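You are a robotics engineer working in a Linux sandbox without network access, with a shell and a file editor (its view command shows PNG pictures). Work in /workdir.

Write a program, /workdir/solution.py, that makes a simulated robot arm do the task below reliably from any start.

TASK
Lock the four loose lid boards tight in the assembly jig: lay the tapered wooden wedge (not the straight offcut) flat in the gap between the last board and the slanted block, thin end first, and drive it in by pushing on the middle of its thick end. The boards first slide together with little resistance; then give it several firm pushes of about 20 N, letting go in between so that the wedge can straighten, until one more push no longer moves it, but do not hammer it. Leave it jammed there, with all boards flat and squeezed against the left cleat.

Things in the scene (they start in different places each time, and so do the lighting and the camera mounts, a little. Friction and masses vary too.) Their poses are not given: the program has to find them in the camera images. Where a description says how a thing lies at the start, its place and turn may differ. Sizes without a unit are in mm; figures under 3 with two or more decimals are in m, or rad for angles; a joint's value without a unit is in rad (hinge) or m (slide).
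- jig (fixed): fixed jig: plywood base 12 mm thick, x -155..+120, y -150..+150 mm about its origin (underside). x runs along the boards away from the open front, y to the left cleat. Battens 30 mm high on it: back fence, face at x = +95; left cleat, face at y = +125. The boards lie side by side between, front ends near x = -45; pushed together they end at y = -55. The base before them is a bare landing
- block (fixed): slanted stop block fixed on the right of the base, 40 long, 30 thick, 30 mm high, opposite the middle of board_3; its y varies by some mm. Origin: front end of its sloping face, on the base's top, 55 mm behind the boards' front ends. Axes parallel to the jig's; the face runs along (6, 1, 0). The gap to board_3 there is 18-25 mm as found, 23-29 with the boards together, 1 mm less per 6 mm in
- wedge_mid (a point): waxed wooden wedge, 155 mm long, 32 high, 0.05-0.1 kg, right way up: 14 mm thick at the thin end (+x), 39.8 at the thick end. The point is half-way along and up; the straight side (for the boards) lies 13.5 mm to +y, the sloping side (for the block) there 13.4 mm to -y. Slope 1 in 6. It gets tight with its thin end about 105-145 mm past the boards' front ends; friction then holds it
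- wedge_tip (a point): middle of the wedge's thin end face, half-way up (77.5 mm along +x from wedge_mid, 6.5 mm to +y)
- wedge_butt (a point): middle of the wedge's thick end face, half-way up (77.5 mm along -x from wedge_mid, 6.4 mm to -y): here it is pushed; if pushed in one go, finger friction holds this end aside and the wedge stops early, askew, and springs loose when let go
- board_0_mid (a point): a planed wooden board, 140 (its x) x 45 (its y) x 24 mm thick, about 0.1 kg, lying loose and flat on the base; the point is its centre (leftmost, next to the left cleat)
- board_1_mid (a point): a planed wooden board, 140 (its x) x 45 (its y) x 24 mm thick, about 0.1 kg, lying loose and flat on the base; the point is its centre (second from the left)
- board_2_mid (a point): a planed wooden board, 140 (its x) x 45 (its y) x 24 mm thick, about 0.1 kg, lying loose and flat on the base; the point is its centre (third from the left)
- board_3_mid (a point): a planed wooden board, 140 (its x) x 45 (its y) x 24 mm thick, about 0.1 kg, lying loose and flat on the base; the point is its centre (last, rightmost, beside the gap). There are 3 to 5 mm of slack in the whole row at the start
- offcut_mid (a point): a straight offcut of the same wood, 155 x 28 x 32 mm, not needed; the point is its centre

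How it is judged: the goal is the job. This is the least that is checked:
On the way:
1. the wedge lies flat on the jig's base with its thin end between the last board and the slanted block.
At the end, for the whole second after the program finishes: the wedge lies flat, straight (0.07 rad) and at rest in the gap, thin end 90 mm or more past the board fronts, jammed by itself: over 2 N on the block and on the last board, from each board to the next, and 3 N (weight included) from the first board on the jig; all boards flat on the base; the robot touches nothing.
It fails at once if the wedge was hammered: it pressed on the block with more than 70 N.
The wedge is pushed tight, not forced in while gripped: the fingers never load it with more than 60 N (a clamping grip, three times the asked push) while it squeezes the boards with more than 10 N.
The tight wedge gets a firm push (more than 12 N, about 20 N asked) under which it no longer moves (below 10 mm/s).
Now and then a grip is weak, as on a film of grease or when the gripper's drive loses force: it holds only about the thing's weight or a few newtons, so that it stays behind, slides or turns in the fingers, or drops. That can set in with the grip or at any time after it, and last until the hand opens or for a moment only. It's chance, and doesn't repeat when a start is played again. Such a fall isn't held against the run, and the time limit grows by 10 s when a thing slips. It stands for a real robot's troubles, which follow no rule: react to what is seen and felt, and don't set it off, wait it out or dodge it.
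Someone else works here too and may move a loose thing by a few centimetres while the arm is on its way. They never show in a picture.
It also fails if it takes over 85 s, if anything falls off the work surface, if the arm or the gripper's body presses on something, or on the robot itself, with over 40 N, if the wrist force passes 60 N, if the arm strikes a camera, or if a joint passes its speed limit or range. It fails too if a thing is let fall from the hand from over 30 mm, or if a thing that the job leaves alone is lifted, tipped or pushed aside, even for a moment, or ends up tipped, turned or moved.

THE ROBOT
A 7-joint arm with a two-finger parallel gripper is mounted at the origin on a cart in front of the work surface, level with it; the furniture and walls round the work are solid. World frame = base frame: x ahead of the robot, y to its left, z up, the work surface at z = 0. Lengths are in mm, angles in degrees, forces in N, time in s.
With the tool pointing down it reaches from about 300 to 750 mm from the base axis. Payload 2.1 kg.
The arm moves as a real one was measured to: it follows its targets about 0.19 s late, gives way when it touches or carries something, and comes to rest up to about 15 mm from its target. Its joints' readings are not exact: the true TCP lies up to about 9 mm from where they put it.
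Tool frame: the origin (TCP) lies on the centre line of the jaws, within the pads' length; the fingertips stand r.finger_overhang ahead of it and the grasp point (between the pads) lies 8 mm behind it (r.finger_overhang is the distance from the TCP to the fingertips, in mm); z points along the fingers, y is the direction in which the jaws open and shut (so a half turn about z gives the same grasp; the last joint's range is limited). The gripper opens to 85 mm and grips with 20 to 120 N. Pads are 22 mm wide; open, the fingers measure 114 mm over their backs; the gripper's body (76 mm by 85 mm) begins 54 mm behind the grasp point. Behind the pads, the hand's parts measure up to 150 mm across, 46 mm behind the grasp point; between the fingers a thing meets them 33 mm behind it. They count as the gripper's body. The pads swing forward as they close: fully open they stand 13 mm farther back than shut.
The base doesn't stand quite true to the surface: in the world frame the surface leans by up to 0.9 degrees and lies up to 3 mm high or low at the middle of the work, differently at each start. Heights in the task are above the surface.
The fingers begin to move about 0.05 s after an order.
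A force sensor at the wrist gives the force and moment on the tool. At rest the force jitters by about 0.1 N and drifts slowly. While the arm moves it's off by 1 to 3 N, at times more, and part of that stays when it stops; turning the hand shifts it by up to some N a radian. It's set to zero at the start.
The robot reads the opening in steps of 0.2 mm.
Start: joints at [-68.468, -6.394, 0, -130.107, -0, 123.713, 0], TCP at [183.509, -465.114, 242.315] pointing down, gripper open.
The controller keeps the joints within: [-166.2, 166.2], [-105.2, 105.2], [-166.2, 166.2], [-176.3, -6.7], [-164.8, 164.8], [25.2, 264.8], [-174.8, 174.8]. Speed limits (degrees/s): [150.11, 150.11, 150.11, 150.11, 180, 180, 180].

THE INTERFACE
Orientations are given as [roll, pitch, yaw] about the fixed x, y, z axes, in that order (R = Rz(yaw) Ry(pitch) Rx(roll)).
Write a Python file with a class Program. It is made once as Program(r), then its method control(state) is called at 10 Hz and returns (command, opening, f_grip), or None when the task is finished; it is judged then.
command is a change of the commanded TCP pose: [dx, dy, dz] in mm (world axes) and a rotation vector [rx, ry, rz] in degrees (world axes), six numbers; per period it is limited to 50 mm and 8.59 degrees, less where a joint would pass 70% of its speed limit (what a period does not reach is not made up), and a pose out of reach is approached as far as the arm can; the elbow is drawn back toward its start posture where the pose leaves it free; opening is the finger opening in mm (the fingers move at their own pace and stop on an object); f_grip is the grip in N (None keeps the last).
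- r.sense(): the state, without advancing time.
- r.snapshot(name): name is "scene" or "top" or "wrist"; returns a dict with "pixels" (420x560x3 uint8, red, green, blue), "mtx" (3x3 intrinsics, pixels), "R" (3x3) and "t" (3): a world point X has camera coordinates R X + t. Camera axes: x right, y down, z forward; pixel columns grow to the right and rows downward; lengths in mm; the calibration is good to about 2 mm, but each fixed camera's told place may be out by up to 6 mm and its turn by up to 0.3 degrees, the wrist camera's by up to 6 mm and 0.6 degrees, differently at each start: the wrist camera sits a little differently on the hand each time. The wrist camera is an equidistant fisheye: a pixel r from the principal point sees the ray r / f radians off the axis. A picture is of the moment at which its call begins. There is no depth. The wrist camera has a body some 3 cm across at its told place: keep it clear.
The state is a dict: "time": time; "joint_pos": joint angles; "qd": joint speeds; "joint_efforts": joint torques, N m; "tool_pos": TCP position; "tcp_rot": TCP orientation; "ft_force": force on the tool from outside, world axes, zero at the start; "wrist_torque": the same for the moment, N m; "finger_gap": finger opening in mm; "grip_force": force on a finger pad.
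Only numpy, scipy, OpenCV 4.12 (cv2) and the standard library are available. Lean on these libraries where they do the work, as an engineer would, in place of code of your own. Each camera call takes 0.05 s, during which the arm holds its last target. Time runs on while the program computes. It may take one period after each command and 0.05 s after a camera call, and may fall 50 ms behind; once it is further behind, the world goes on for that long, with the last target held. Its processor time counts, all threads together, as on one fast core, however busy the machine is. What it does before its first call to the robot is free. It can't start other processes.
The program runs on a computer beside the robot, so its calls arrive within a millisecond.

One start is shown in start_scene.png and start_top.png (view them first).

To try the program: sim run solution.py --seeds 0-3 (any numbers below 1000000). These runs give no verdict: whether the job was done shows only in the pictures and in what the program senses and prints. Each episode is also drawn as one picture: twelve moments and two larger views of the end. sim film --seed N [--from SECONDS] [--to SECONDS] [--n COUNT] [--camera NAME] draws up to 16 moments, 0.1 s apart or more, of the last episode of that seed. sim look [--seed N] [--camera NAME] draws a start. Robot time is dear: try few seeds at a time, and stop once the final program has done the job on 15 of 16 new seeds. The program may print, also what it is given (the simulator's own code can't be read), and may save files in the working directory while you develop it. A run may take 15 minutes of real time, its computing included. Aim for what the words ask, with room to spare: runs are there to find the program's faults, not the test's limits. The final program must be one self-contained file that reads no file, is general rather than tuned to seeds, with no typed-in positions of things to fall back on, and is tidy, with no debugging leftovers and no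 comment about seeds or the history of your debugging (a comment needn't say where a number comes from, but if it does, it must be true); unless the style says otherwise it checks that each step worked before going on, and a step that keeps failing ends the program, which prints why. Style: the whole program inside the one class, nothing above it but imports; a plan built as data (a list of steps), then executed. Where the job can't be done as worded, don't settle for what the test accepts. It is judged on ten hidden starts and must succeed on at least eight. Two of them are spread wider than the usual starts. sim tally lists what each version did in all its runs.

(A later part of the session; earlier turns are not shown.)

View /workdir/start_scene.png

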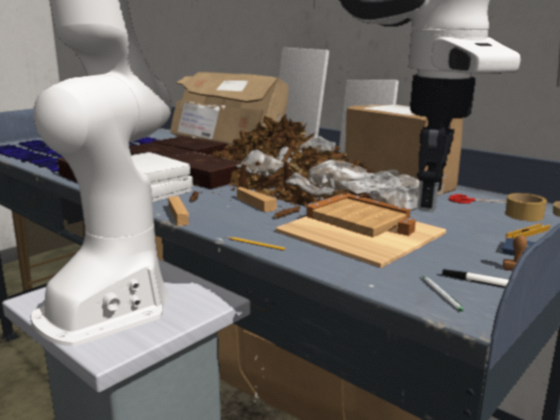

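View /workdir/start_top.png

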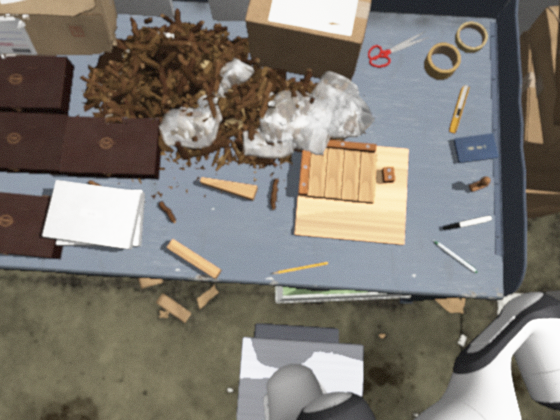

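```bash
cd /workdir; cat > probe1.py <<'E'
import numpy as np, pickle, os, time, cv2
from scipy.spatial.transform import Rotation as Ro
class Program:
    def __init__(s,r):
        s.r=r; s.st=r.sense(); s.log=[]; s.shots=[]
        s.p=s.st['tool_pos'].copy(); s.yaw=s.st['tcp_rot'][2]; s.open=85
        s.g=s.run()
    def control(s,st):
        s.st=st; s.log.append((st,s.p.copy(),s.yaw))
        try: return next(s.g)
        except StopIteration:
            pickle.dump((s.log,s.shots),open(f'/workdir/d/p1_{time.time():.0f}.pkl','wb')); return None
    def go(s,p,yaw,v=250,hold=10):
        p=np.array(p,float);p0=s.p.copy();y0=s.yaw
        n=int(max(np.linalg.norm(p-p0)/v*15,abs(yaw-y0)/7*1.5,3))
        for i in range(1,n+1+hold):
            u=min(i/n,1);u=u*u*(3-2*u)
            q=p0+(p-p0)*u;y=y0+(yaw-y0)*u
            c=[*(q-s.p),0,0,y-s.yaw];s.p=q;s.yaw=y
            yield c,s.open,40
    def shot(s):
        s.shots.append((s.r.sense(),s.r.snapshot('wrist')))
    def run(s):
        c=s.r.snapshot('top');s.top=c
        x,y=np.meshgrid(np.arange(300,750,2.),np.arange(-400,500,2.),indexing='ij')
        P=np.stack([x,y,0*x+20],-1)@c['R'].T+c['t'];u=P@c['mtx'].T;u=(u[...,:2]/u[...,2:]).astype('f4')
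        I=cv2.remap(c['pixels'],u[...,0],u[...,1],1).astype(int)
        m=((I[...,0]-I[...,2]>45)&(I[...,0]>150)).astype('u1')
        m=cv2.morphologyEx(m,cv2.MORPH_OPEN,np.ones((4,4)))
        n,L,S,C=cv2.connectedComponentsWithStats(m)
        o=np.argsort(-S[1:,4])+1
        J=np.array([x[L==o[0]].mean(),y[L==o[0]].mean()])
        best=None
        for k in o[1:3]:
            Q=np.c_[x[L==k],y[L==k]];mu=Q.mean(0);a=np.linalg.svd(Q-mu,full_matrices=0)[2][0];t=(Q-mu)@a;sk=(t**3).mean()/t.std()**3
            if best is None or abs(sk)>best[0]: best=(abs(sk),mu,a*np.sign(sk))
        W=best[1];wy=np.degrees(np.arctan2(best[2][1],best[2][0]));print(J,W,wy)
        yield from s.go([J[0]+50,J[1]-50,170],0);s.shot()
        yield from s.go([J[0]+30,J[1]-70,100],0);s.shot()
        yield from s.go([J[0]-60,J[1]-70,100],0);s.shot()
        for d in([2,0,0],[2,0,0],[2,0,0],[0,2,0],[0,2,0],[0,2,0],[0,0,-2],[0,0,-2],[0,0,-2]):
            yield from s.go(s.p+d,0,hold=4)
        yield from s.go([*(W+best[2]*40),130],wy);s.shot()
        s.open=60
        yield from s.go([*W,70],wy);s.shot()
        yield from s.go([*W,22],wy,v=80);s.shot()
        s.open=0
        yield from s.go(s.p,wy);s.shot()
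        yield from s.go([*W,90],wy,v=80);s.shot()
        yield from s.go([J[0]-60,J[1]-70,90],0);s.shot()
        yield from s.go([J[0]+30,J[1]-70,90],0);s.shot()
        yield from s.go([J[0]-80,J[1]-70,66],0);s.shot()
E
sim run probe1.py --seeds 0-0; cat > an1.py <<'E'
import pickle,glob,numpy as np,cv2
np.set_printoptions(precision=1,suppress=True,linewidth=200)
log,sh=pickle.load(open(sorted(glob.glob('d/p1*'))[-1],'rb'))
for st,p,y in log[::2]: print(f"{st['time']:.1f}",p,st['tool_pos']-p,round(y,1),st['tcp_rot'],st['ft_force'],round(st['finger_gap'],1),round(st['grip_force'],1),st['joint_pos'][[0,6]])
I=[c['pixels'][...,::-1] for s,c in sh];I+=[I[0]*0]*(12-len(I))
cv2.imwrite('m.png',np.vstack([np.hstack(I[i:i+3]) for i in range(0,12,3)]))
E
python3 an1.py
```

View /workdir/m.png

```text
seed 0: ran (33.2 s)
  peaks (forces smoothed over 0.04 s; joint_speed as a share of its limit): {'wrist_N': 4.67, 'joint_speed': 0.31}
  printed:
    [ 555.99061425 -148.18562937] [582.21152193 290.99226139] 55.142692833674595
seed 0 drawn, picture: /workdir/pics/film_21_0.png
1 run
0.0 [ 183.4 -464.8  241.1] [0. 0. 0.] -68.5 [180.    0.1 -68.5] [0. 0. 0.] 85.5 0.0 [-68.5   0. ]
0.2 [ 188.8 -461.5  240.2] [-5.4 -3.4  0.9] -67.6 [180.    0.1 -68.5] [-0.1 -0.1  0. ] 85.1 0.0 [-68.5  -0. ]
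0.5 [ 203.9 -451.9  237.6] [-16.2 -10.3   2.5] -65.1 [180.    0.3 -67.9] [-0.4 -0.1  0.6] 85.1 0.0 [-68.2  -0. ]
0.7 [ 227.4 -437.1  233.7] [-23.4 -14.9   3.3] -61.3 [179.8   0.7 -65.6] [-0.8  0.9  0.1] 85.1 0.0 [-67.1  -0.1]
0.8 [ 257.5 -418.1  228.6] [-28.7 -18.3   4. ] -56.5 [179.7   1.  -61.7] [-0.2 -1.3  0.1] 85.1 0.0 [-65.2  -0.6]
1.1 [ 293.  -395.7  222.7] [-33.6 -21.    5.3] -50.7 [179.5   1.  -56.7] [-0.4  0.1  0.4] 85.1 0.0 [-62.8  -1.3]
1.2 [ 332.2 -371.   216.1] [-38.  -22.1   7.6] -44.4 [179.3   0.9 -50.9] [-0.9  0.2  0.1] 85.1 0.0 [-59.8  -2.1]
1.4 [ 373.6 -344.8  209.1] [-41.7 -21.6   7.8] -37.7 [179.2   0.7 -44.5] [-0.5 -1.4  0. ] 85.1 0.0 [-56.6  -3.1]
1.6 [ 415.8 -318.2  202. ] [-44.9 -19.2   6.5] -30.8 [179.4   0.6 -37.9] [-0.4  0.9  1.3] 85.1 0.0 [-53.2  -4.2]
1.9 [ 457.2 -292.1  195. ] [-44.9 -17.1   7.2] -24.1 [179.9   0.5 -31.3] [ 0.2 -0.4 -0.5] 85.1 0.0 [-49.7  -5.5]
2.0 [ 496.4 -267.3  188.4] [-43.5 -14.9   7.5] -17.8 [-179.7    0.4  -24.8] [1.  0.4 0.4] 85.1 0.0 [-46.3  -6.8]
2.2 [ 531.9 -245.   182.5] [-40.8 -13.3   7. ] -12.0 [-179.6    0.3  -18.5] [ 0.  -0.1  1.1] 85.1 0.0 [-42.9  -7.9]
2.5 [ 562.  -225.9  177.4] [-35.5 -11.3   5.6] -7.1 [-179.6   -0.1  -12.9] [-0.8  0.8 -0.5] 85.1 0.0 [-39.6  -9.2]
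2.6 [ 585.5 -211.1  173.5] [-27.6  -8.4   3.5] -3.3 [-179.7   -0.6   -8.1] [-0.3 -0.2  0.2] 85.1 0.0 [-36.7 -10.5]
2.9 [ 600.6 -201.6  170.9] [-17.6  -3.4   1.1] -0.9 [-179.6   -1.    -4.3] [-0.2 -0.9  0.5] 85.1 0.0 [-34.4 -11.7]
3.0 [ 606.  -198.2  170. ] [-7.2  2.9 -1.1] 0.0 [-179.4   -1.1   -1.9] [-0.7 -0.6  0.6] 85.1 0.0 [-32.7 -12.7]
3.2 [ 606.  -198.2  170. ] [-1.2  4.2 -2.5] 0.0 [-179.5   -1.    -1. ] [-0.7 -0.3  0.1] 85.1 0.0 [-31.4 -13.4]
3.5 [ 606.  -198.2  170. ] [-0.8  1.6 -2.5] 0.0 [-179.9   -0.9   -0.8] [-1.2 -0.3  0.2] 85.1 0.0 [-30.5 -13.7]
3.6 [ 606.  -198.2  170. ] [-0.9  0.2 -2.7] 0.0 [179.8  -0.8  -0.7] [-1.1 -0.2 -0.2] 85.1 0.0 [-29.6 -13.9]
3.9 [ 606.  -198.2  170. ] [-1.  -0.6 -3. ] 0.0 [179.5  -0.7  -0.6] [-0.8 -0.3 -0.1] 85.1 0.0 [-28.7 -14. ]
4.0 [ 606.  -198.2  170. ] [-1.  -1.2 -3.2] 0.0 [179.3  -0.7  -0.5] [-0.9 -0.2 -0.1] 85.1 0.0 [-27.9 -14.1]
4.3 [ 596.  -208.2  135. ] [ 8.2  7.7 30. ] 0.0 [179.3  -0.5  -0.5] [-0.4 -0.   1.4] 85.1 0.0 [-27.2 -14.4]
4.5 [ 586.  -218.2  100. ] [ 8.   8.5 38.1] 0.0 [179.5   0.4  -0.4] [-0.7 -0.1 -0.1] 85.1 0.0 [-27.1 -15.5]
4.7 [ 586.  -218.2  100. ] [-3.  -0.9 -0.8] 0.0 [179.8   1.1  -0.5] [-1.6 -1.7 -1.4] 85.1 0.0 [-27.1 -16.6]
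4.9 [ 586.  -218.2  100. ] [-3.3 -1.6 -6.9] 0.0 [180.    1.1  -0.5] [-0.7 -0.5  0.2] 85.1 0.0 [-27.  -16.9]
5.1 [ 586.  -218.2  100. ] [-2.2 -0.2 -6.5] 0.0 [180.    1.   -0.4] [-1.1 -0.2 -0.2] 85.1 0.0 [-26.6 -17. ]
5.3 [ 586.  -218.2  100. ] [-2.2 -0.  -6.7] 0.0 [180.    1.   -0.4] [-0.9 -0.4 -0.1] 85.1 0.0 [-26.1 -17.2]
5.5 [ 586.  -218.2  100. ] [-2.3 -0.2 -6.9] 0.0 [180.    1.   -0.4] [-1.1 -0.4 -0. ] 85.1 0.0 [-25.8 -17.3]
5.8 [ 554.3 -218.2  100. ] [28.7 -0.9 -6.8] 0.0 [180.    1.   -0.4] [ 0.2 -0.5  0.4] 85.1 0.0 [-25.4 -17.6]
6.0 [ 505.4 -218.2  100. ] [55.4 -3.3 -9.6] 0.0 [179.9   1.1  -0.3] [ 1.4 -0.4  0.7] 85.1 0.0 [-25.5 -19. ]
6.2 [ 496.  -218.2  100. ] [22.5 -4.8 -9.7] 0.0 [180.    1.4  -0.3] [-2.5 -0.3  0.5] 85.1 0.0 [-26.3 -21. ]
6.3 [ 496.  -218.2  100. ] [ 3.4 -2.9 -4.6] 0.0 [179.9   1.3  -0.4] [-1.5 -0.1  0.6] 85.1 0.0 [-26.6 -21.7]
6.5 [ 496.  -218.2  100. ] [ 1.3 -1.9 -3.4] 0.0 [179.8   1.2  -0.4] [-1.1 -0.5 -0.1] 85.1 0.0 [-26.6 -21.7]
6.8 [ 496.  -218.2  100. ] [ 1.  -1.6 -3.8] 0.0 [179.9   1.2  -0.4] [-0.8 -0.3  0.1] 85.1 0.0 [-26.6 -21.8]
7.0 [ 496.  -218.2  100. ] [ 1.1 -1.5 -3.8] 0.0 [179.9   1.2  -0.4] [-0.9 -0.1  0.1] 85.1 0.0 [-26.6 -21.8]
7.2 [ 496.5 -218.2  100. ] [ 0.6 -1.5 -3.8] 0.0 [179.9   1.1  -0.4] [-0.9 -0.2 -0.1] 85.1 0.0 [-26.6 -21.9]
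7.4 [ 498.  -218.2  100. ] [-0.8 -1.5 -3.8] 0.0 [179.9   1.1  -0.4] [-0.9 -0.3  0.1] 85.1 0.0 [-26.6 -21.9]
7.6 [ 498.  -218.2  100. ] [-0.7 -1.3 -3.8] 0.0 [179.9   1.1  -0.4] [-0.8 -0.2 -0.1] 85.1 0.0 [-26.5 -21.9]
7.8 [ 498.  -218.2  100. ] [-0.6 -1.1 -3.8] 0.0 [179.9   1.1  -0.4] [-0.7 -0.1 -0.1] 85.1 0.0 [-26.3 -21.9]
8.0 [ 499.5 -218.2  100. ] [-2.1 -1.2 -3.8] 0.0 [179.9   1.1  -0.4] [-0.8 -0.2 -0. ] 85.1 0.0 [-26.2 -21.9]
8.2 [ 500.  -218.2  100. ] [-2.3 -0.7 -3.8] 0.0 [179.9   1.1  -0.4] [-0.9 -0.2  0. ] 85.1 0.0 [-26.  -21.9]
8.4 [ 500.  -218.2  100. ] [-2.2 -0.5 -3.8] 0.0 [179.9   1.1  -0.4] [-0.8 -0.4  0. ] 85.1 0.0 [-25.9 -21.9]
8.6 [ 500.5 -218.2  100. ] [-2.7 -0.5 -3.8] 0.0 [179.9   1.1  -0.4] [-0.9 -0.3  0.1] 85.1 0.0 [-25.8 -21.9]
8.8 [ 502.  -218.2  100. ] [-4.  -0.4 -3.8] 0.0 [179.9   1.1  -0.4] [-0.8 -0.3 -0. ] 85.1 0.0 [-25.7 -21.9]
9.0 [ 502.  -218.2  100. ] [-3.8  0.1 -3.8] 0.0 [179.9   1.1  -0.4] [-0.9 -0.4  0.1] 85.1 0.0 [-25.6 -21.9]
9.2 [ 502.  -218.2  100. ] [-3.7  0.2 -3.8] 0.0 [179.9   1.1  -0.4] [-0.9 -0.4 -0. ] 85.1 0.0 [-25.5 -21.9]
9.4 [ 502.  -216.7  100. ] [-3.7 -1.3 -3.8] 0.0 [179.9   1.1  -0.4] [-1.  -0.5  0.2] 85.1 0.0 [-25.4 -21.9]
9.6 [ 502.  -216.2  100. ] [-3.3 -0.7 -3.8] 0.0 [179.9   1.1  -0.3] [-0.6 -0.6  0.4] 85.1 0.0 [-25.3 -21.9]
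9.8 [ 502.  -216.2  100. ] [-3.  -0.1 -3.8] 0.0 [179.9   1.1  -0.2] [-0.9 -0.4 -0. ] 85.1 0.0 [-25.2 -21.9]
10.0 [ 502.  -215.7  100. ] [-3.1 -0.7 -3.8] 0.0 [179.9   1.1  -0.3] [-0.9 -0.5  0. ] 85.1 0.0 [-25.1 -21.9]
10.2 [ 502.  -214.2  100. ] [-2.9 -1.8 -3.8] 0.0 [179.9   1.1  -0.2] [-1.  -0.4 -0. ] 85.1 0.0 [-25.  -21.9]
10.4 [ 502.  -214.2  100. ] [-2.4 -0.6 -3.8] 0.0 [179.9   1.1  -0.1] [-1.  -0.3  0.1] 85.1 0.0 [-24.9 -21.9]
10.6 [ 502.  -214.2  100. ] [-2.3 -0.5 -3.8] 0.0 [179.9   1.1  -0.1] [-0.8 -0.4  0.2] 85.1 0.0 [-24.8 -21.9]
10.8 [ 502.  -212.7  100. ] [-2.3 -2.  -3.8] 0.0 [179.9   1.1  -0.2] [-1.1 -0.6  0.1] 85.1 0.0 [-24.8 -21.9]
11.0 [ 502.  -212.2  100. ] [-1.9 -1.5 -3.8] 0.0 [180.    1.1  -0.1] [-0.7 -0.4 -0.2] 85.1 0.0 [-24.6 -21.9]
11.2 [ 502.  -212.2  100. ] [-1.6 -0.8 -3.8] 0.0 [180.   1.  -0.] [-1.  -0.3 -0.1] 85.1 0.0 [-24.5 -21.9]
11.4 [ 502.  -212.2   99.5] [-1.7 -1.  -3.3] 0.0 [180.    1.1  -0. ] [-1.  -0.5 -0. ] 85.1 0.0 [-24.5 -21.9]
11.6 [ 502.  -212.2   98. ] [-1.7 -1.1 -1.8] 0.0 [180.    1.1  -0. ] [-1.  -0.4 -0. ] 85.1 0.0 [-24.5 -21.9]
11.8 [ 502.  -212.2   98. ] [-1.6 -1.1 -1.8] 0.0 [179.9   1.   -0. ] [-0.9 -0.3  0. ] 85.1 0.0 [-24.4 -21.9]
12.0 [ 502.  -212.2   98. ] [-1.6 -1.1 -1.8] 0.0 [179.9   1.   -0.1] [-0.9 -0.3 -0.1] 85.1 0.0 [-24.4 -21.9]
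12.2 [ 502.  -212.2   96.5] [-1.6 -1.1 -0.3] 0.0 [179.9   1.   -0.1] [-0.9 -0.4  0. ] 85.1 0.0 [-24.4 -21.9]
12.4 [ 502.  -212.2   96. ] [-1.4 -1.1  0.3] 0.0 [179.9   1.   -0.1] [-1.1 -0.2 -0. ] 85.1 0.0 [-24.3 -21.9]
12.6 [ 502.  -212.2   96. ] [-1.4 -1.1  0.3] 0.0 [179.9   1.   -0.1] [-0.8 -0.3  0. ] 85.1 0.0 [-24.3 -21.9]
12.8 [ 502.  -212.2   95.5] [-1.4 -1.1  0.8] 0.0 [179.9   1.   -0.1] [-1.  -0.2  0.1] 85.1 0.0 [-24.3 -21.9]
13.0 [ 502.  -212.2   94. ] [-1.5 -1.1  2. ] 0.0 [179.9   1.   -0.1] [-0.8 -0.5  0. ] 85.1 0.0 [-24.2 -21.9]
13.2 [ 502.  -212.2   94. ] [-1.9 -0.9  1.4] 0.0 [179.9   1.   -0.1] [-0.9 -0.3  0.2] 85.1 0.0 [-24.2 -21.9]
13.4 [ 502.  -212.2   94. ] [-2.  -0.9  1.3] 0.0 [179.9   1.   -0.1] [-0.9 -0.4  0.1] 85.1 0.0 [-24.2 -21.9]
13.6 [ 503.1 -206.2   94.4] [-3.  -6.5  0.9] 0.6 [179.9   1.   -0.1] [-1.  -0.5 -0.2] 85.1 0.0 [-24.2 -21.9]
13.8 [ 506.4 -189.2   95.5] [ -4.7 -18.   -0.9] 2.4 [179.9   1.    0.6] [-1.5 -1.6  0.7] 85.1 0.0 [-23.6 -21.9]
14.0 [ 511.5 -162.7   97.3] [ -5.  -28.2  -4. ] 5.1 [-180.     1.1    2.3] [-1.6 -0.3  1.3] 85.1 0.0 [-22.  -21.9]
14.2 [ 518.1 -128.4   99.6] [ -3.8 -34.4  -7.6] 8.6 [-179.7    1.1    5.3] [-1.  -0.4  0.1] 85.1 0.0 [-20.1 -21.9]
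14.4 [525.9 -87.9 102.3] [ -3.3 -38.6  -9. ] 12.8 [-179.4    0.9    9.1] [-0.4 -2.1 -0.4] 85.1 0.0 [-17.8 -21.9]
14.6 [534.6 -42.6 105.4] [ -3.1 -41.3  -8.7] 17.4 [-179.2    0.5   13.4] [-1.  -0.2  0.2] 85.1 0.0 [-15.  -21.8]
14.8 [543.9   5.8 108.6] [ -5.9 -42.2  -9.2] 22.4 [-179.     0.1   18. ] [-1.2 -0.6  1.1] 85.1 0.0 [-11.8 -21.3]
15.0 [553.5  55.8 112. ] [ -9.2 -43.   -8.3] 27.6 [-179.2   -0.5   23. ] [-1.7 -1.5 -0.7] 85.1 0.0 [ -8.3 -20.6]
15.2 [563.1 105.8 115.4] [-11.6 -43.4  -3.5] 32.7 [-179.6   -1.1   28.1] [-0.8 -1.1 -0.3] 85.1 0.0 [ -4.7 -20. ]
15.4 [572.5 154.2 118.6] [-13.3 -42.8  -1.2] 37.7 [-179.7   -1.3   33.3] [-0.8 -1.3  1.3] 85.1 0.0 [ -0.9 -19.7]
15.6 [581.2 199.5 121.7] [-13.8 -40.8  -1.3] 42.4 [-179.7   -1.3   38.2] [ 0.1 -1.6  0.3] 85.1 0.0 [  2.8 -19.6]
15.8 [589.  240.1 124.4] [-13.5 -37.1  -1.4] 46.5 [-179.8   -1.2   42.6] [-0.5 -0.1  0.3] 85.1 0.0 [  6.5 -19.6]
16.0 [595.6 274.4 126.7] [-12.8 -31.7  -1.2] 50.1 [-179.8   -1.2   46.2] [-1.2 -0.8  1. ] 85.1 0.0 [  9.9 -19.6]
16.2 [600.6 300.8 128.5] [-11.8 -24.   -1. ] 52.8 [-179.8   -1.1   49.2] [-1.1 -1.5 -0.9] 85.1 0.0 [ 12.8 -19.9]
16.4 [603.9 317.8 129.6] [-10.3 -14.3  -0.9] 54.5 [-179.5   -1.2   51.8] [-2.1 -1.5  0.7] 85.1 0.0 [ 15.  -20.6]
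16.6 [605.1 323.8 130. ] [-7.2 -4.4 -1. ] 55.1 [-179.5   -1.2   53.5] [-1.3 -1.1  0.1] 85.1 0.0 [ 16.7 -21.4]
16.8 [605.1 323.8 130. ] [-3.6  0.2 -1.7] 55.1 [-179.9   -1.    54.2] [-0.8 -0.8  0.1] 85.1 0.0 [ 17.9 -21.8]
17.0 [605.1 323.8 130. ] [-1.4 -1.5 -2. ] 55.1 [179.7  -0.8  54.5] [-1.  -1.3  0.1] 85.1 0.0 [ 18.6 -22.1]
17.2 [605.1 323.8 130. ] [-0.4 -2.7 -2.2] 55.1 [179.4  -0.7  54.6] [-0.9 -1.3  0. ] 85.1 0.0 [ 19.3 -22.3]
17.4 [605.1 323.8 130. ] [-0.3 -2.6 -2.5] 55.1 [179.3  -0.6  54.6] [-1.2 -1.1  0. ] 85.1 0.0 [ 20.  -22.6]
17.6 [605.1 323.8 130. ] [-0.2 -2.5 -2.7] 55.1 [179.4  -0.6  54.6] [-1.1 -1.2 -0.2] 85.1 0.0 [ 20.7 -22.9]
17.9 [593.6 307.4 100. ] [10.9 12.8 25.7] 55.1 [179.4  -0.4  54.6] [-0.2 -0.   1. ] 65.8 0.0 [ 21.3 -23.2]
18.1 [582.2 291.   70. ] [12.8 14.8 30.7] 55.1 [179.7   0.5  54.7] [-1.5 -1.1  0.9] 60.0 0.0 [ 21.3 -24.1]
18.2 [582.2 291.   70. ] [ 1.1 -1.2 -2.1] 55.1 [-180.     1.2   54.7] [-2.3 -2.5 -2. ] 60.0 0.0 [ 21.3 -24.9]
18.4 [582.2 291.   70. ] [-0.4 -2.7 -6.1] 55.1 [-179.9    1.    54.7] [-1.1 -1.2  0.3] 60.0 0.0 [ 21.3 -25.1]
18.6 [582.2 291.   70. ] [-0.2 -2.1 -6.1] 55.1 [-179.8    0.9   54.7] [-0.9 -1.1 -0. ] 60.0 0.0 [ 21.5 -25.3]
18.9 [582.2 291.   70. ] [-0.2 -2.1 -6.2] 55.1 [-179.8    0.9   54.7] [-1.  -1.1  0.2] 60.0 0.0 [ 21.8 -25.5]
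19.1 [582.2 291.   70. ] [-0.3 -2.  -6.3] 55.1 [-179.8    0.9   54.7] [-0.8 -1.2  0.2] 60.0 0.0 [ 22.1 -25.6]
19.3 [582.2 291.   63.9] [-0.2 -2.  -0.4] 55.1 [-179.8    0.9   54.7] [-1.1 -1.1  0.1] 60.0 0.0 [ 22.4 -25.8]
19.5 [582.2 291.   50. ] [-0.2 -2.3 12.5] 55.1 [-179.9    0.8   54.7] [-0.9 -1.   0.6] 60.0 0.0 [ 22.7 -25.9]
19.7 [582.2 291.   34.4] [-1.4 -2.8 17.9] 55.1 [-179.9    0.8   54.7] [-1.  -1.4 -0. ] 60.0 0.0 [ 23. -26.]
19.9 [582.2 291.   23.6] [-2.5 -3.2 11.7] 55.1 [-179.8    0.8   54.7] [-2.1 -1.6  0. ] 60.0 0.0 [ 23.3 -26. ]
20.1 [582.2 291.   22. ] [-3.5 -3.7  1. ] 55.1 [-179.8    0.9   54.7] [-0.7 -1.7 -0.5] 60.0 0.0 [ 23.5 -26.1]
20.3 [582.2 291.   22. ] [-3.6 -3.8 -1.1] 55.1 [-179.8    0.9   54.7] [-0.9 -1.1  0.2] 60.0 0.0 [ 23.7 -26.2]
20.5 [582.2 291.   22. ] [-3.5 -3.6 -1.1] 55.1 [-179.8    0.9   54.7] [-0.9 -1.2  0.1] 60.0 0.0 [ 23.8 -26.3]
20.7 [582.2 291.   22. ] [-3.5 -3.6 -1.2] 55.1 [-179.8    0.9   54.7] [-0.9 -1.1  0.1] 60.0 0.0 [ 24.  -26.4]
20.9 [582.2 291.   22. ] [-3.5 -3.6 -1.2] 55.1 [-179.8    0.9   54.7] [-0.8 -1.1  0.1] 60.0 0.0 [ 24.1 -26.5]
21.1 [582.2 291.   22. ] [-3.5 -3.6 -1.2] 55.1 [-179.8    0.9   54.7] [-0.8 -1.  -0. ] 54.2 0.0 [ 24.2 -26.6]
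21.4 [582.2 291.   22. ] [-3.1 -3.4 -0.8] 55.1 [-179.8    0.8   54.7] [-0.8 -1.1  0.6] 27.9 39.2 [ 24.3 -26.6]
21.6 [582.2 291.   22. ] [-2.9 -3.3 -0.7] 55.1 [-179.8    0.8   54.7] [-1.1 -0.9 -0.6] 27.9 39.3 [ 24.4 -26.7]
21.8 [582.2 291.   22. ] [-2.9 -3.3 -0.7] 55.1 [-179.8    0.8   54.7] [-0.9 -0.9 -0.7] 27.9 39.3 [ 24.5 -26.7]
21.9 [582.2 291.   22. ] [-2.9 -3.3 -0.7] 55.1 [-179.8    0.8   54.7] [-0.9 -1.  -0.7] 27.9 39.3 [ 24.6 -26.8]
22.1 [582.2 291.   22. ] [-2.9 -3.3 -0.7] 55.1 [-179.8    0.8   54.7] [-1.  -1.  -0.7] 27.9 39.3 [ 24.7 -26.8]
22.4 [582.2 291.   22. ] [-2.9 -3.3 -0.7] 55.1 [-179.8    0.8   54.7] [-0.9 -0.9 -0.7] 27.9 39.3 [ 24.8 -26.9]
22.6 [582.2 291.   27. ] [-3.  -3.3 -5.8] 55.1 [-179.8    0.8   54.7] [-0.9 -0.9 -0.7] 27.9 39.3 [ 24.8 -26.9]
22.8 [582.2 291.   39.6] [ -2.4  -3.  -17.8] 55.1 [-179.9    0.7   54.7] [-1.1 -0.9 -1.2] 27.9 39.2 [ 24.9 -27. ]
23.0 [582.2 291.   56. ] [  1.5  -1.1 -26.4] 55.1 [179.8   0.1  54.7] [-2.  -1.  -1.3] 27.9 39.3 [ 24.9 -27. ]
23.2 [582.2 291.   72.4] [  4.9   0.4 -26.3] 55.1 [179.5  -0.5  54.7] [-1.9 -0.7 -0.8] 27.9 39.3 [ 24.9 -27.1]
23.4 [582.2 291.   85. ] [  5.6   0.7 -20.9] 55.1 [179.4  -0.6  54.7] [-1.  -1.  -0.3] 27.9 39.3 [ 25.  -27.1]
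23.6 [582.2 291.   90. ] [  5.6   0.7 -12.7] 55.1 [179.4  -0.6  54.7] [-0.4 -1.  -0.3] 27.9 39.3 [ 25.  -27.1]
23.8 [582.2 291.   90. ] [ 5.4  0.6 -7.9] 55.1 [179.4  -0.6  54.7] [-0.8 -0.9 -0.6] 27.9 39.3 [ 25.1 -27.2]
24.0 [582.2 291.   90. ] [ 5.2  0.5 -7.9] 55.1 [179.4  -0.5  54.7] [-1.1 -1.  -0.8] 27.9 39.3 [ 25.1 -27.2]
24.2 [582.2 291.   90. ] [ 5.2  0.5 -7.9] 55.1 [179.4  -0.5  54.7] [-0.9 -1.  -0.9] 27.9 39.3 [ 25.1 -27.2]
24.4 [582.2 291.   90. ] [ 5.2  0.5 -7.9] 55.1 [179.4  -0.5  54.7] [-0.9 -1.1 -0.9] 27.9 39.3 [ 25.2 -27.2]
24.6 [582.2 291.   90. ] [ 5.2  0.5 -7.9] 55.1 [179.4  -0.5  54.7] [-0.9 -1.  -0.9] 27.9 39.3 [ 25.2 -27.2]
24.9 [581.1 284.5  90. ] [ 6.5  6.6 -7.9] 54.4 [179.4  -0.5  54.6] [-0.9 -0.9 -1. ] 27.9 39.3 [ 25.2 -27.2]
25.1 [578.  266.2  90. ] [10.2 18.9 -9. ] 52.5 [179.4  -0.3  54. ] [-0.7 -0.5 -1. ] 27.9 39.3 [ 25.2 -27.2]
25.2 [573.2 238.   90. ] [ 11.8  28.8 -10.4] 49.4 [179.6   0.5  52.4] [ 0.2 -2.  -0.3] 27.9 39.3 [ 25.1 -27.2]
25.4 [567.1 201.7  90. ] [13.  35.2 -9.5] 45.5 [179.8   1.2  49.7] [-1.3 -0.5 -1.1] 27.9 39.3 [ 23.9 -27.2]
25.6 [559.9 159.   90. ] [15.2 38.9 -8.8] 40.8 [179.9   1.3  46. ] [-1.2 -0.6 -1.1] 27.9 39.3 [ 22.  -27.2]
25.9 [551.9 111.8  90. ] [16.1 41.2 -8.8] 35.7 [179.8   1.4  41.4] [-0.4 -1.6 -0.1] 27.9 39.3 [ 19.7 -27. ]
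26.1 [543.4  61.8  90. ] [15.8 42.3 -8.6] 30.3 [179.8   1.5  36.3] [-2.  -1.9 -0.7] 27.9 39.3 [ 16.9 -26.8]
26.2 [534.8  11.   90. ] [14.7 41.9 -8.1] 24.8 [179.8   1.5  30.9] [-1.5 -1.6  0.1] 27.9 39.3 [ 13.8 -26.8]
26.4 [526.3 -39.   90. ] [13.  40.3 -7.5] 19.4 [179.7   1.5  25.3] [-0.7 -1.5 -0.8] 27.9 39.3 [ 10.4 -26.8]
26.6 [518.3 -86.2  90. ] [10.8 37.7 -6.9] 14.3 [179.7   1.5  19.6] [-1.   0.6 -0.1] 27.9 39.3 [  6.8 -26.8]
26.9 [ 511.1 -128.9   90. ] [ 8.6 34.1 -6.5] 9.7 [179.6   1.5  14.3] [-3.2 -0.5 -1.2] 27.9 39.3 [  3.2 -26.8]
27.1 [ 505.  -165.2   90. ] [ 5.7 29.3 -6. ] 5.7 [179.6   1.4   9.4] [-1.4 -1.5 -0.3] 27.9 39.3 [ -0.3 -26.8]
27.2 [ 500.2 -193.4   90. ] [ 0.6 23.9 -5.6] 2.7 [179.6   1.4   5.3] [-1.2 -1.5 -1.7] 27.9 39.3 [ -3.5 -26.8]
27.4 [ 497.1 -211.7   90. ] [-2.9 16.6 -3.8] 0.7 [179.6   1.    2.3] [-0.8 -0.5  0. ] 27.9 39.3 [ -6.3 -26.9]
27.6 [ 496.  -218.2   90. ] [-5.3  5.9 -1.4] 0.0 [179.5   0.7   0.4] [-1.3 -0.8 -0.3] 27.9 39.3 [ -8.2 -26.9]
27.9 [ 496.  -218.2   90. ] [-6.6 -0.3 -0.6] 0.0 [179.5   0.6  -0.3] [-1.2 -0.5 -0.7] 27.9 39.3 [ -9.2 -26.9]
28.1 [ 496.  -218.2   90. ] [-5.8  1.5 -1. ] 0.0 [179.7   0.5  -0.1] [-0.9 -0.2 -0.4] 27.9 39.3 [-10.  -26.9]
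28.2 [ 496.  -218.2   90. ] [-5.2  2.8 -1.3] 0.0 [179.9   0.4  -0.1] [-1.  -0.3 -0.9] 27.9 39.3 [-10.9 -26.9]
28.4 [ 496.  -218.2   90. ] [-5.   3.  -1.5] 0.0 [-179.9    0.4   -0.2] [-1.1 -0.3 -0.7] 27.9 39.3 [-11.8 -26.9]
28.6 [ 496.  -218.2   90. ] [-4.7  3.3 -1.7] 0.0 [-179.7    0.3   -0.2] [-0.7 -0.3 -0.7] 27.9 39.3 [-12.6 -26.9]
28.9 [ 527.7 -218.2   90. ] [-33.4   3.6  -1. ] 0.0 [-179.6    0.1   -0.1] [-2.1 -0.5 -1. ] 27.9 39.3 [-13.4 -26.9]
29.1 [ 576.6 -218.2   90. ] [-52.7   3.4   3.5] 0.0 [180.   -1.    0.3] [-0.4  0.7  0. ] 27.9 39.3 [-13.6 -26.1]
29.3 [ 586.  -218.2   90. ] [-18.2   5.1   4.3] 0.0 [179.9  -1.2   0.5] [-1.  -0.6  1. ] 27.9 39.3 [-13.6 -24.4]
29.5 [ 586.  -218.2   90. ] [-1.6  4.2 -3. ] 0.0 [179.9  -1.    0.5] [-0.8  0.6 -0.9] 27.9 39.3 [-13.7 -23.8]
29.7 [ 586.  -218.2   90. ] [-1.   2.1 -5.1] 0.0 [180.   -0.8   0.4] [-0.7 -0.3 -1.2] 27.9 39.3 [-14.2 -23.8]
29.9 [ 586.  -218.2   90. ] [-0.7  1.1 -4.5] 0.0 [-180.    -0.9    0.3] [-0.8 -0.  -0.9] 27.9 39.3 [-14.7 -23.7]
30.1 [ 586.  -218.2   90. ] [-0.5  1.5 -4.5] 0.0 [-180.    -0.8    0.3] [-0.9 -0.3 -0.5] 27.9 39.3 [-15.1 -23.5]
30.4 [ 577.8 -218.2   88.2] [ 7.7  1.6 -2.9] 0.0 [-180.    -0.8    0.3] [-0.8  0.  -0.9] 27.9 39.3 [-15.5 -23.3]
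30.6 [ 531.  -218.2   78. ] [46.7 -0.1  3.1] 0.0 [-179.8   -0.2    0.1] [ 0.5 -0.8 -0.1] 27.9 39.3 [-15.9 -23.3]
30.8 [ 484.1 -218.2   67.8] [55.2 -3.7 -2.2] 0.0 [-179.6    0.9   -0.8] [-2.1  0.7 -1.2] 27.9 39.3 [-17.4 -23.8]
30.9 [ 476.  -218.2   66. ] [ 17.6  -5.  -10.6] 0.0 [-179.4    1.3   -1.1] [-2.7 -0.9  0.4] 27.9 39.3 [-19.2 -25.4]
31.1 [ 476.  -218.2   66. ] [ 1.4 -2.  -8.5] 0.0 [-179.3    1.2   -1.1] [-1.5 -0.1 -0.7] 27.9 39.3 [-19.6 -25.8]
31.4 [ 476.  -218.2   66. ] [ 2.   0.8 -5.9] 0.0 [-179.4    1.    -0.8] [-0.7 -0.2 -0.5] 27.9 39.3 [-19.6 -25.8]
31.6 [ 476.  -218.2   66. ] [ 2.2  1.3 -6. ] 0.0 [-179.3    0.9   -0.7] [-0.8 -0.2 -0.6] 27.9 39.3 [-19.8 -25.8]
31.8 [ 476.  -218.2   66. ] [ 1.9  0.9 -6. ] 0.0 [-179.3    0.9   -0.7] [-0.9 -0.1 -0.6] 27.9 39.3 [-20.1 -25.8]
```

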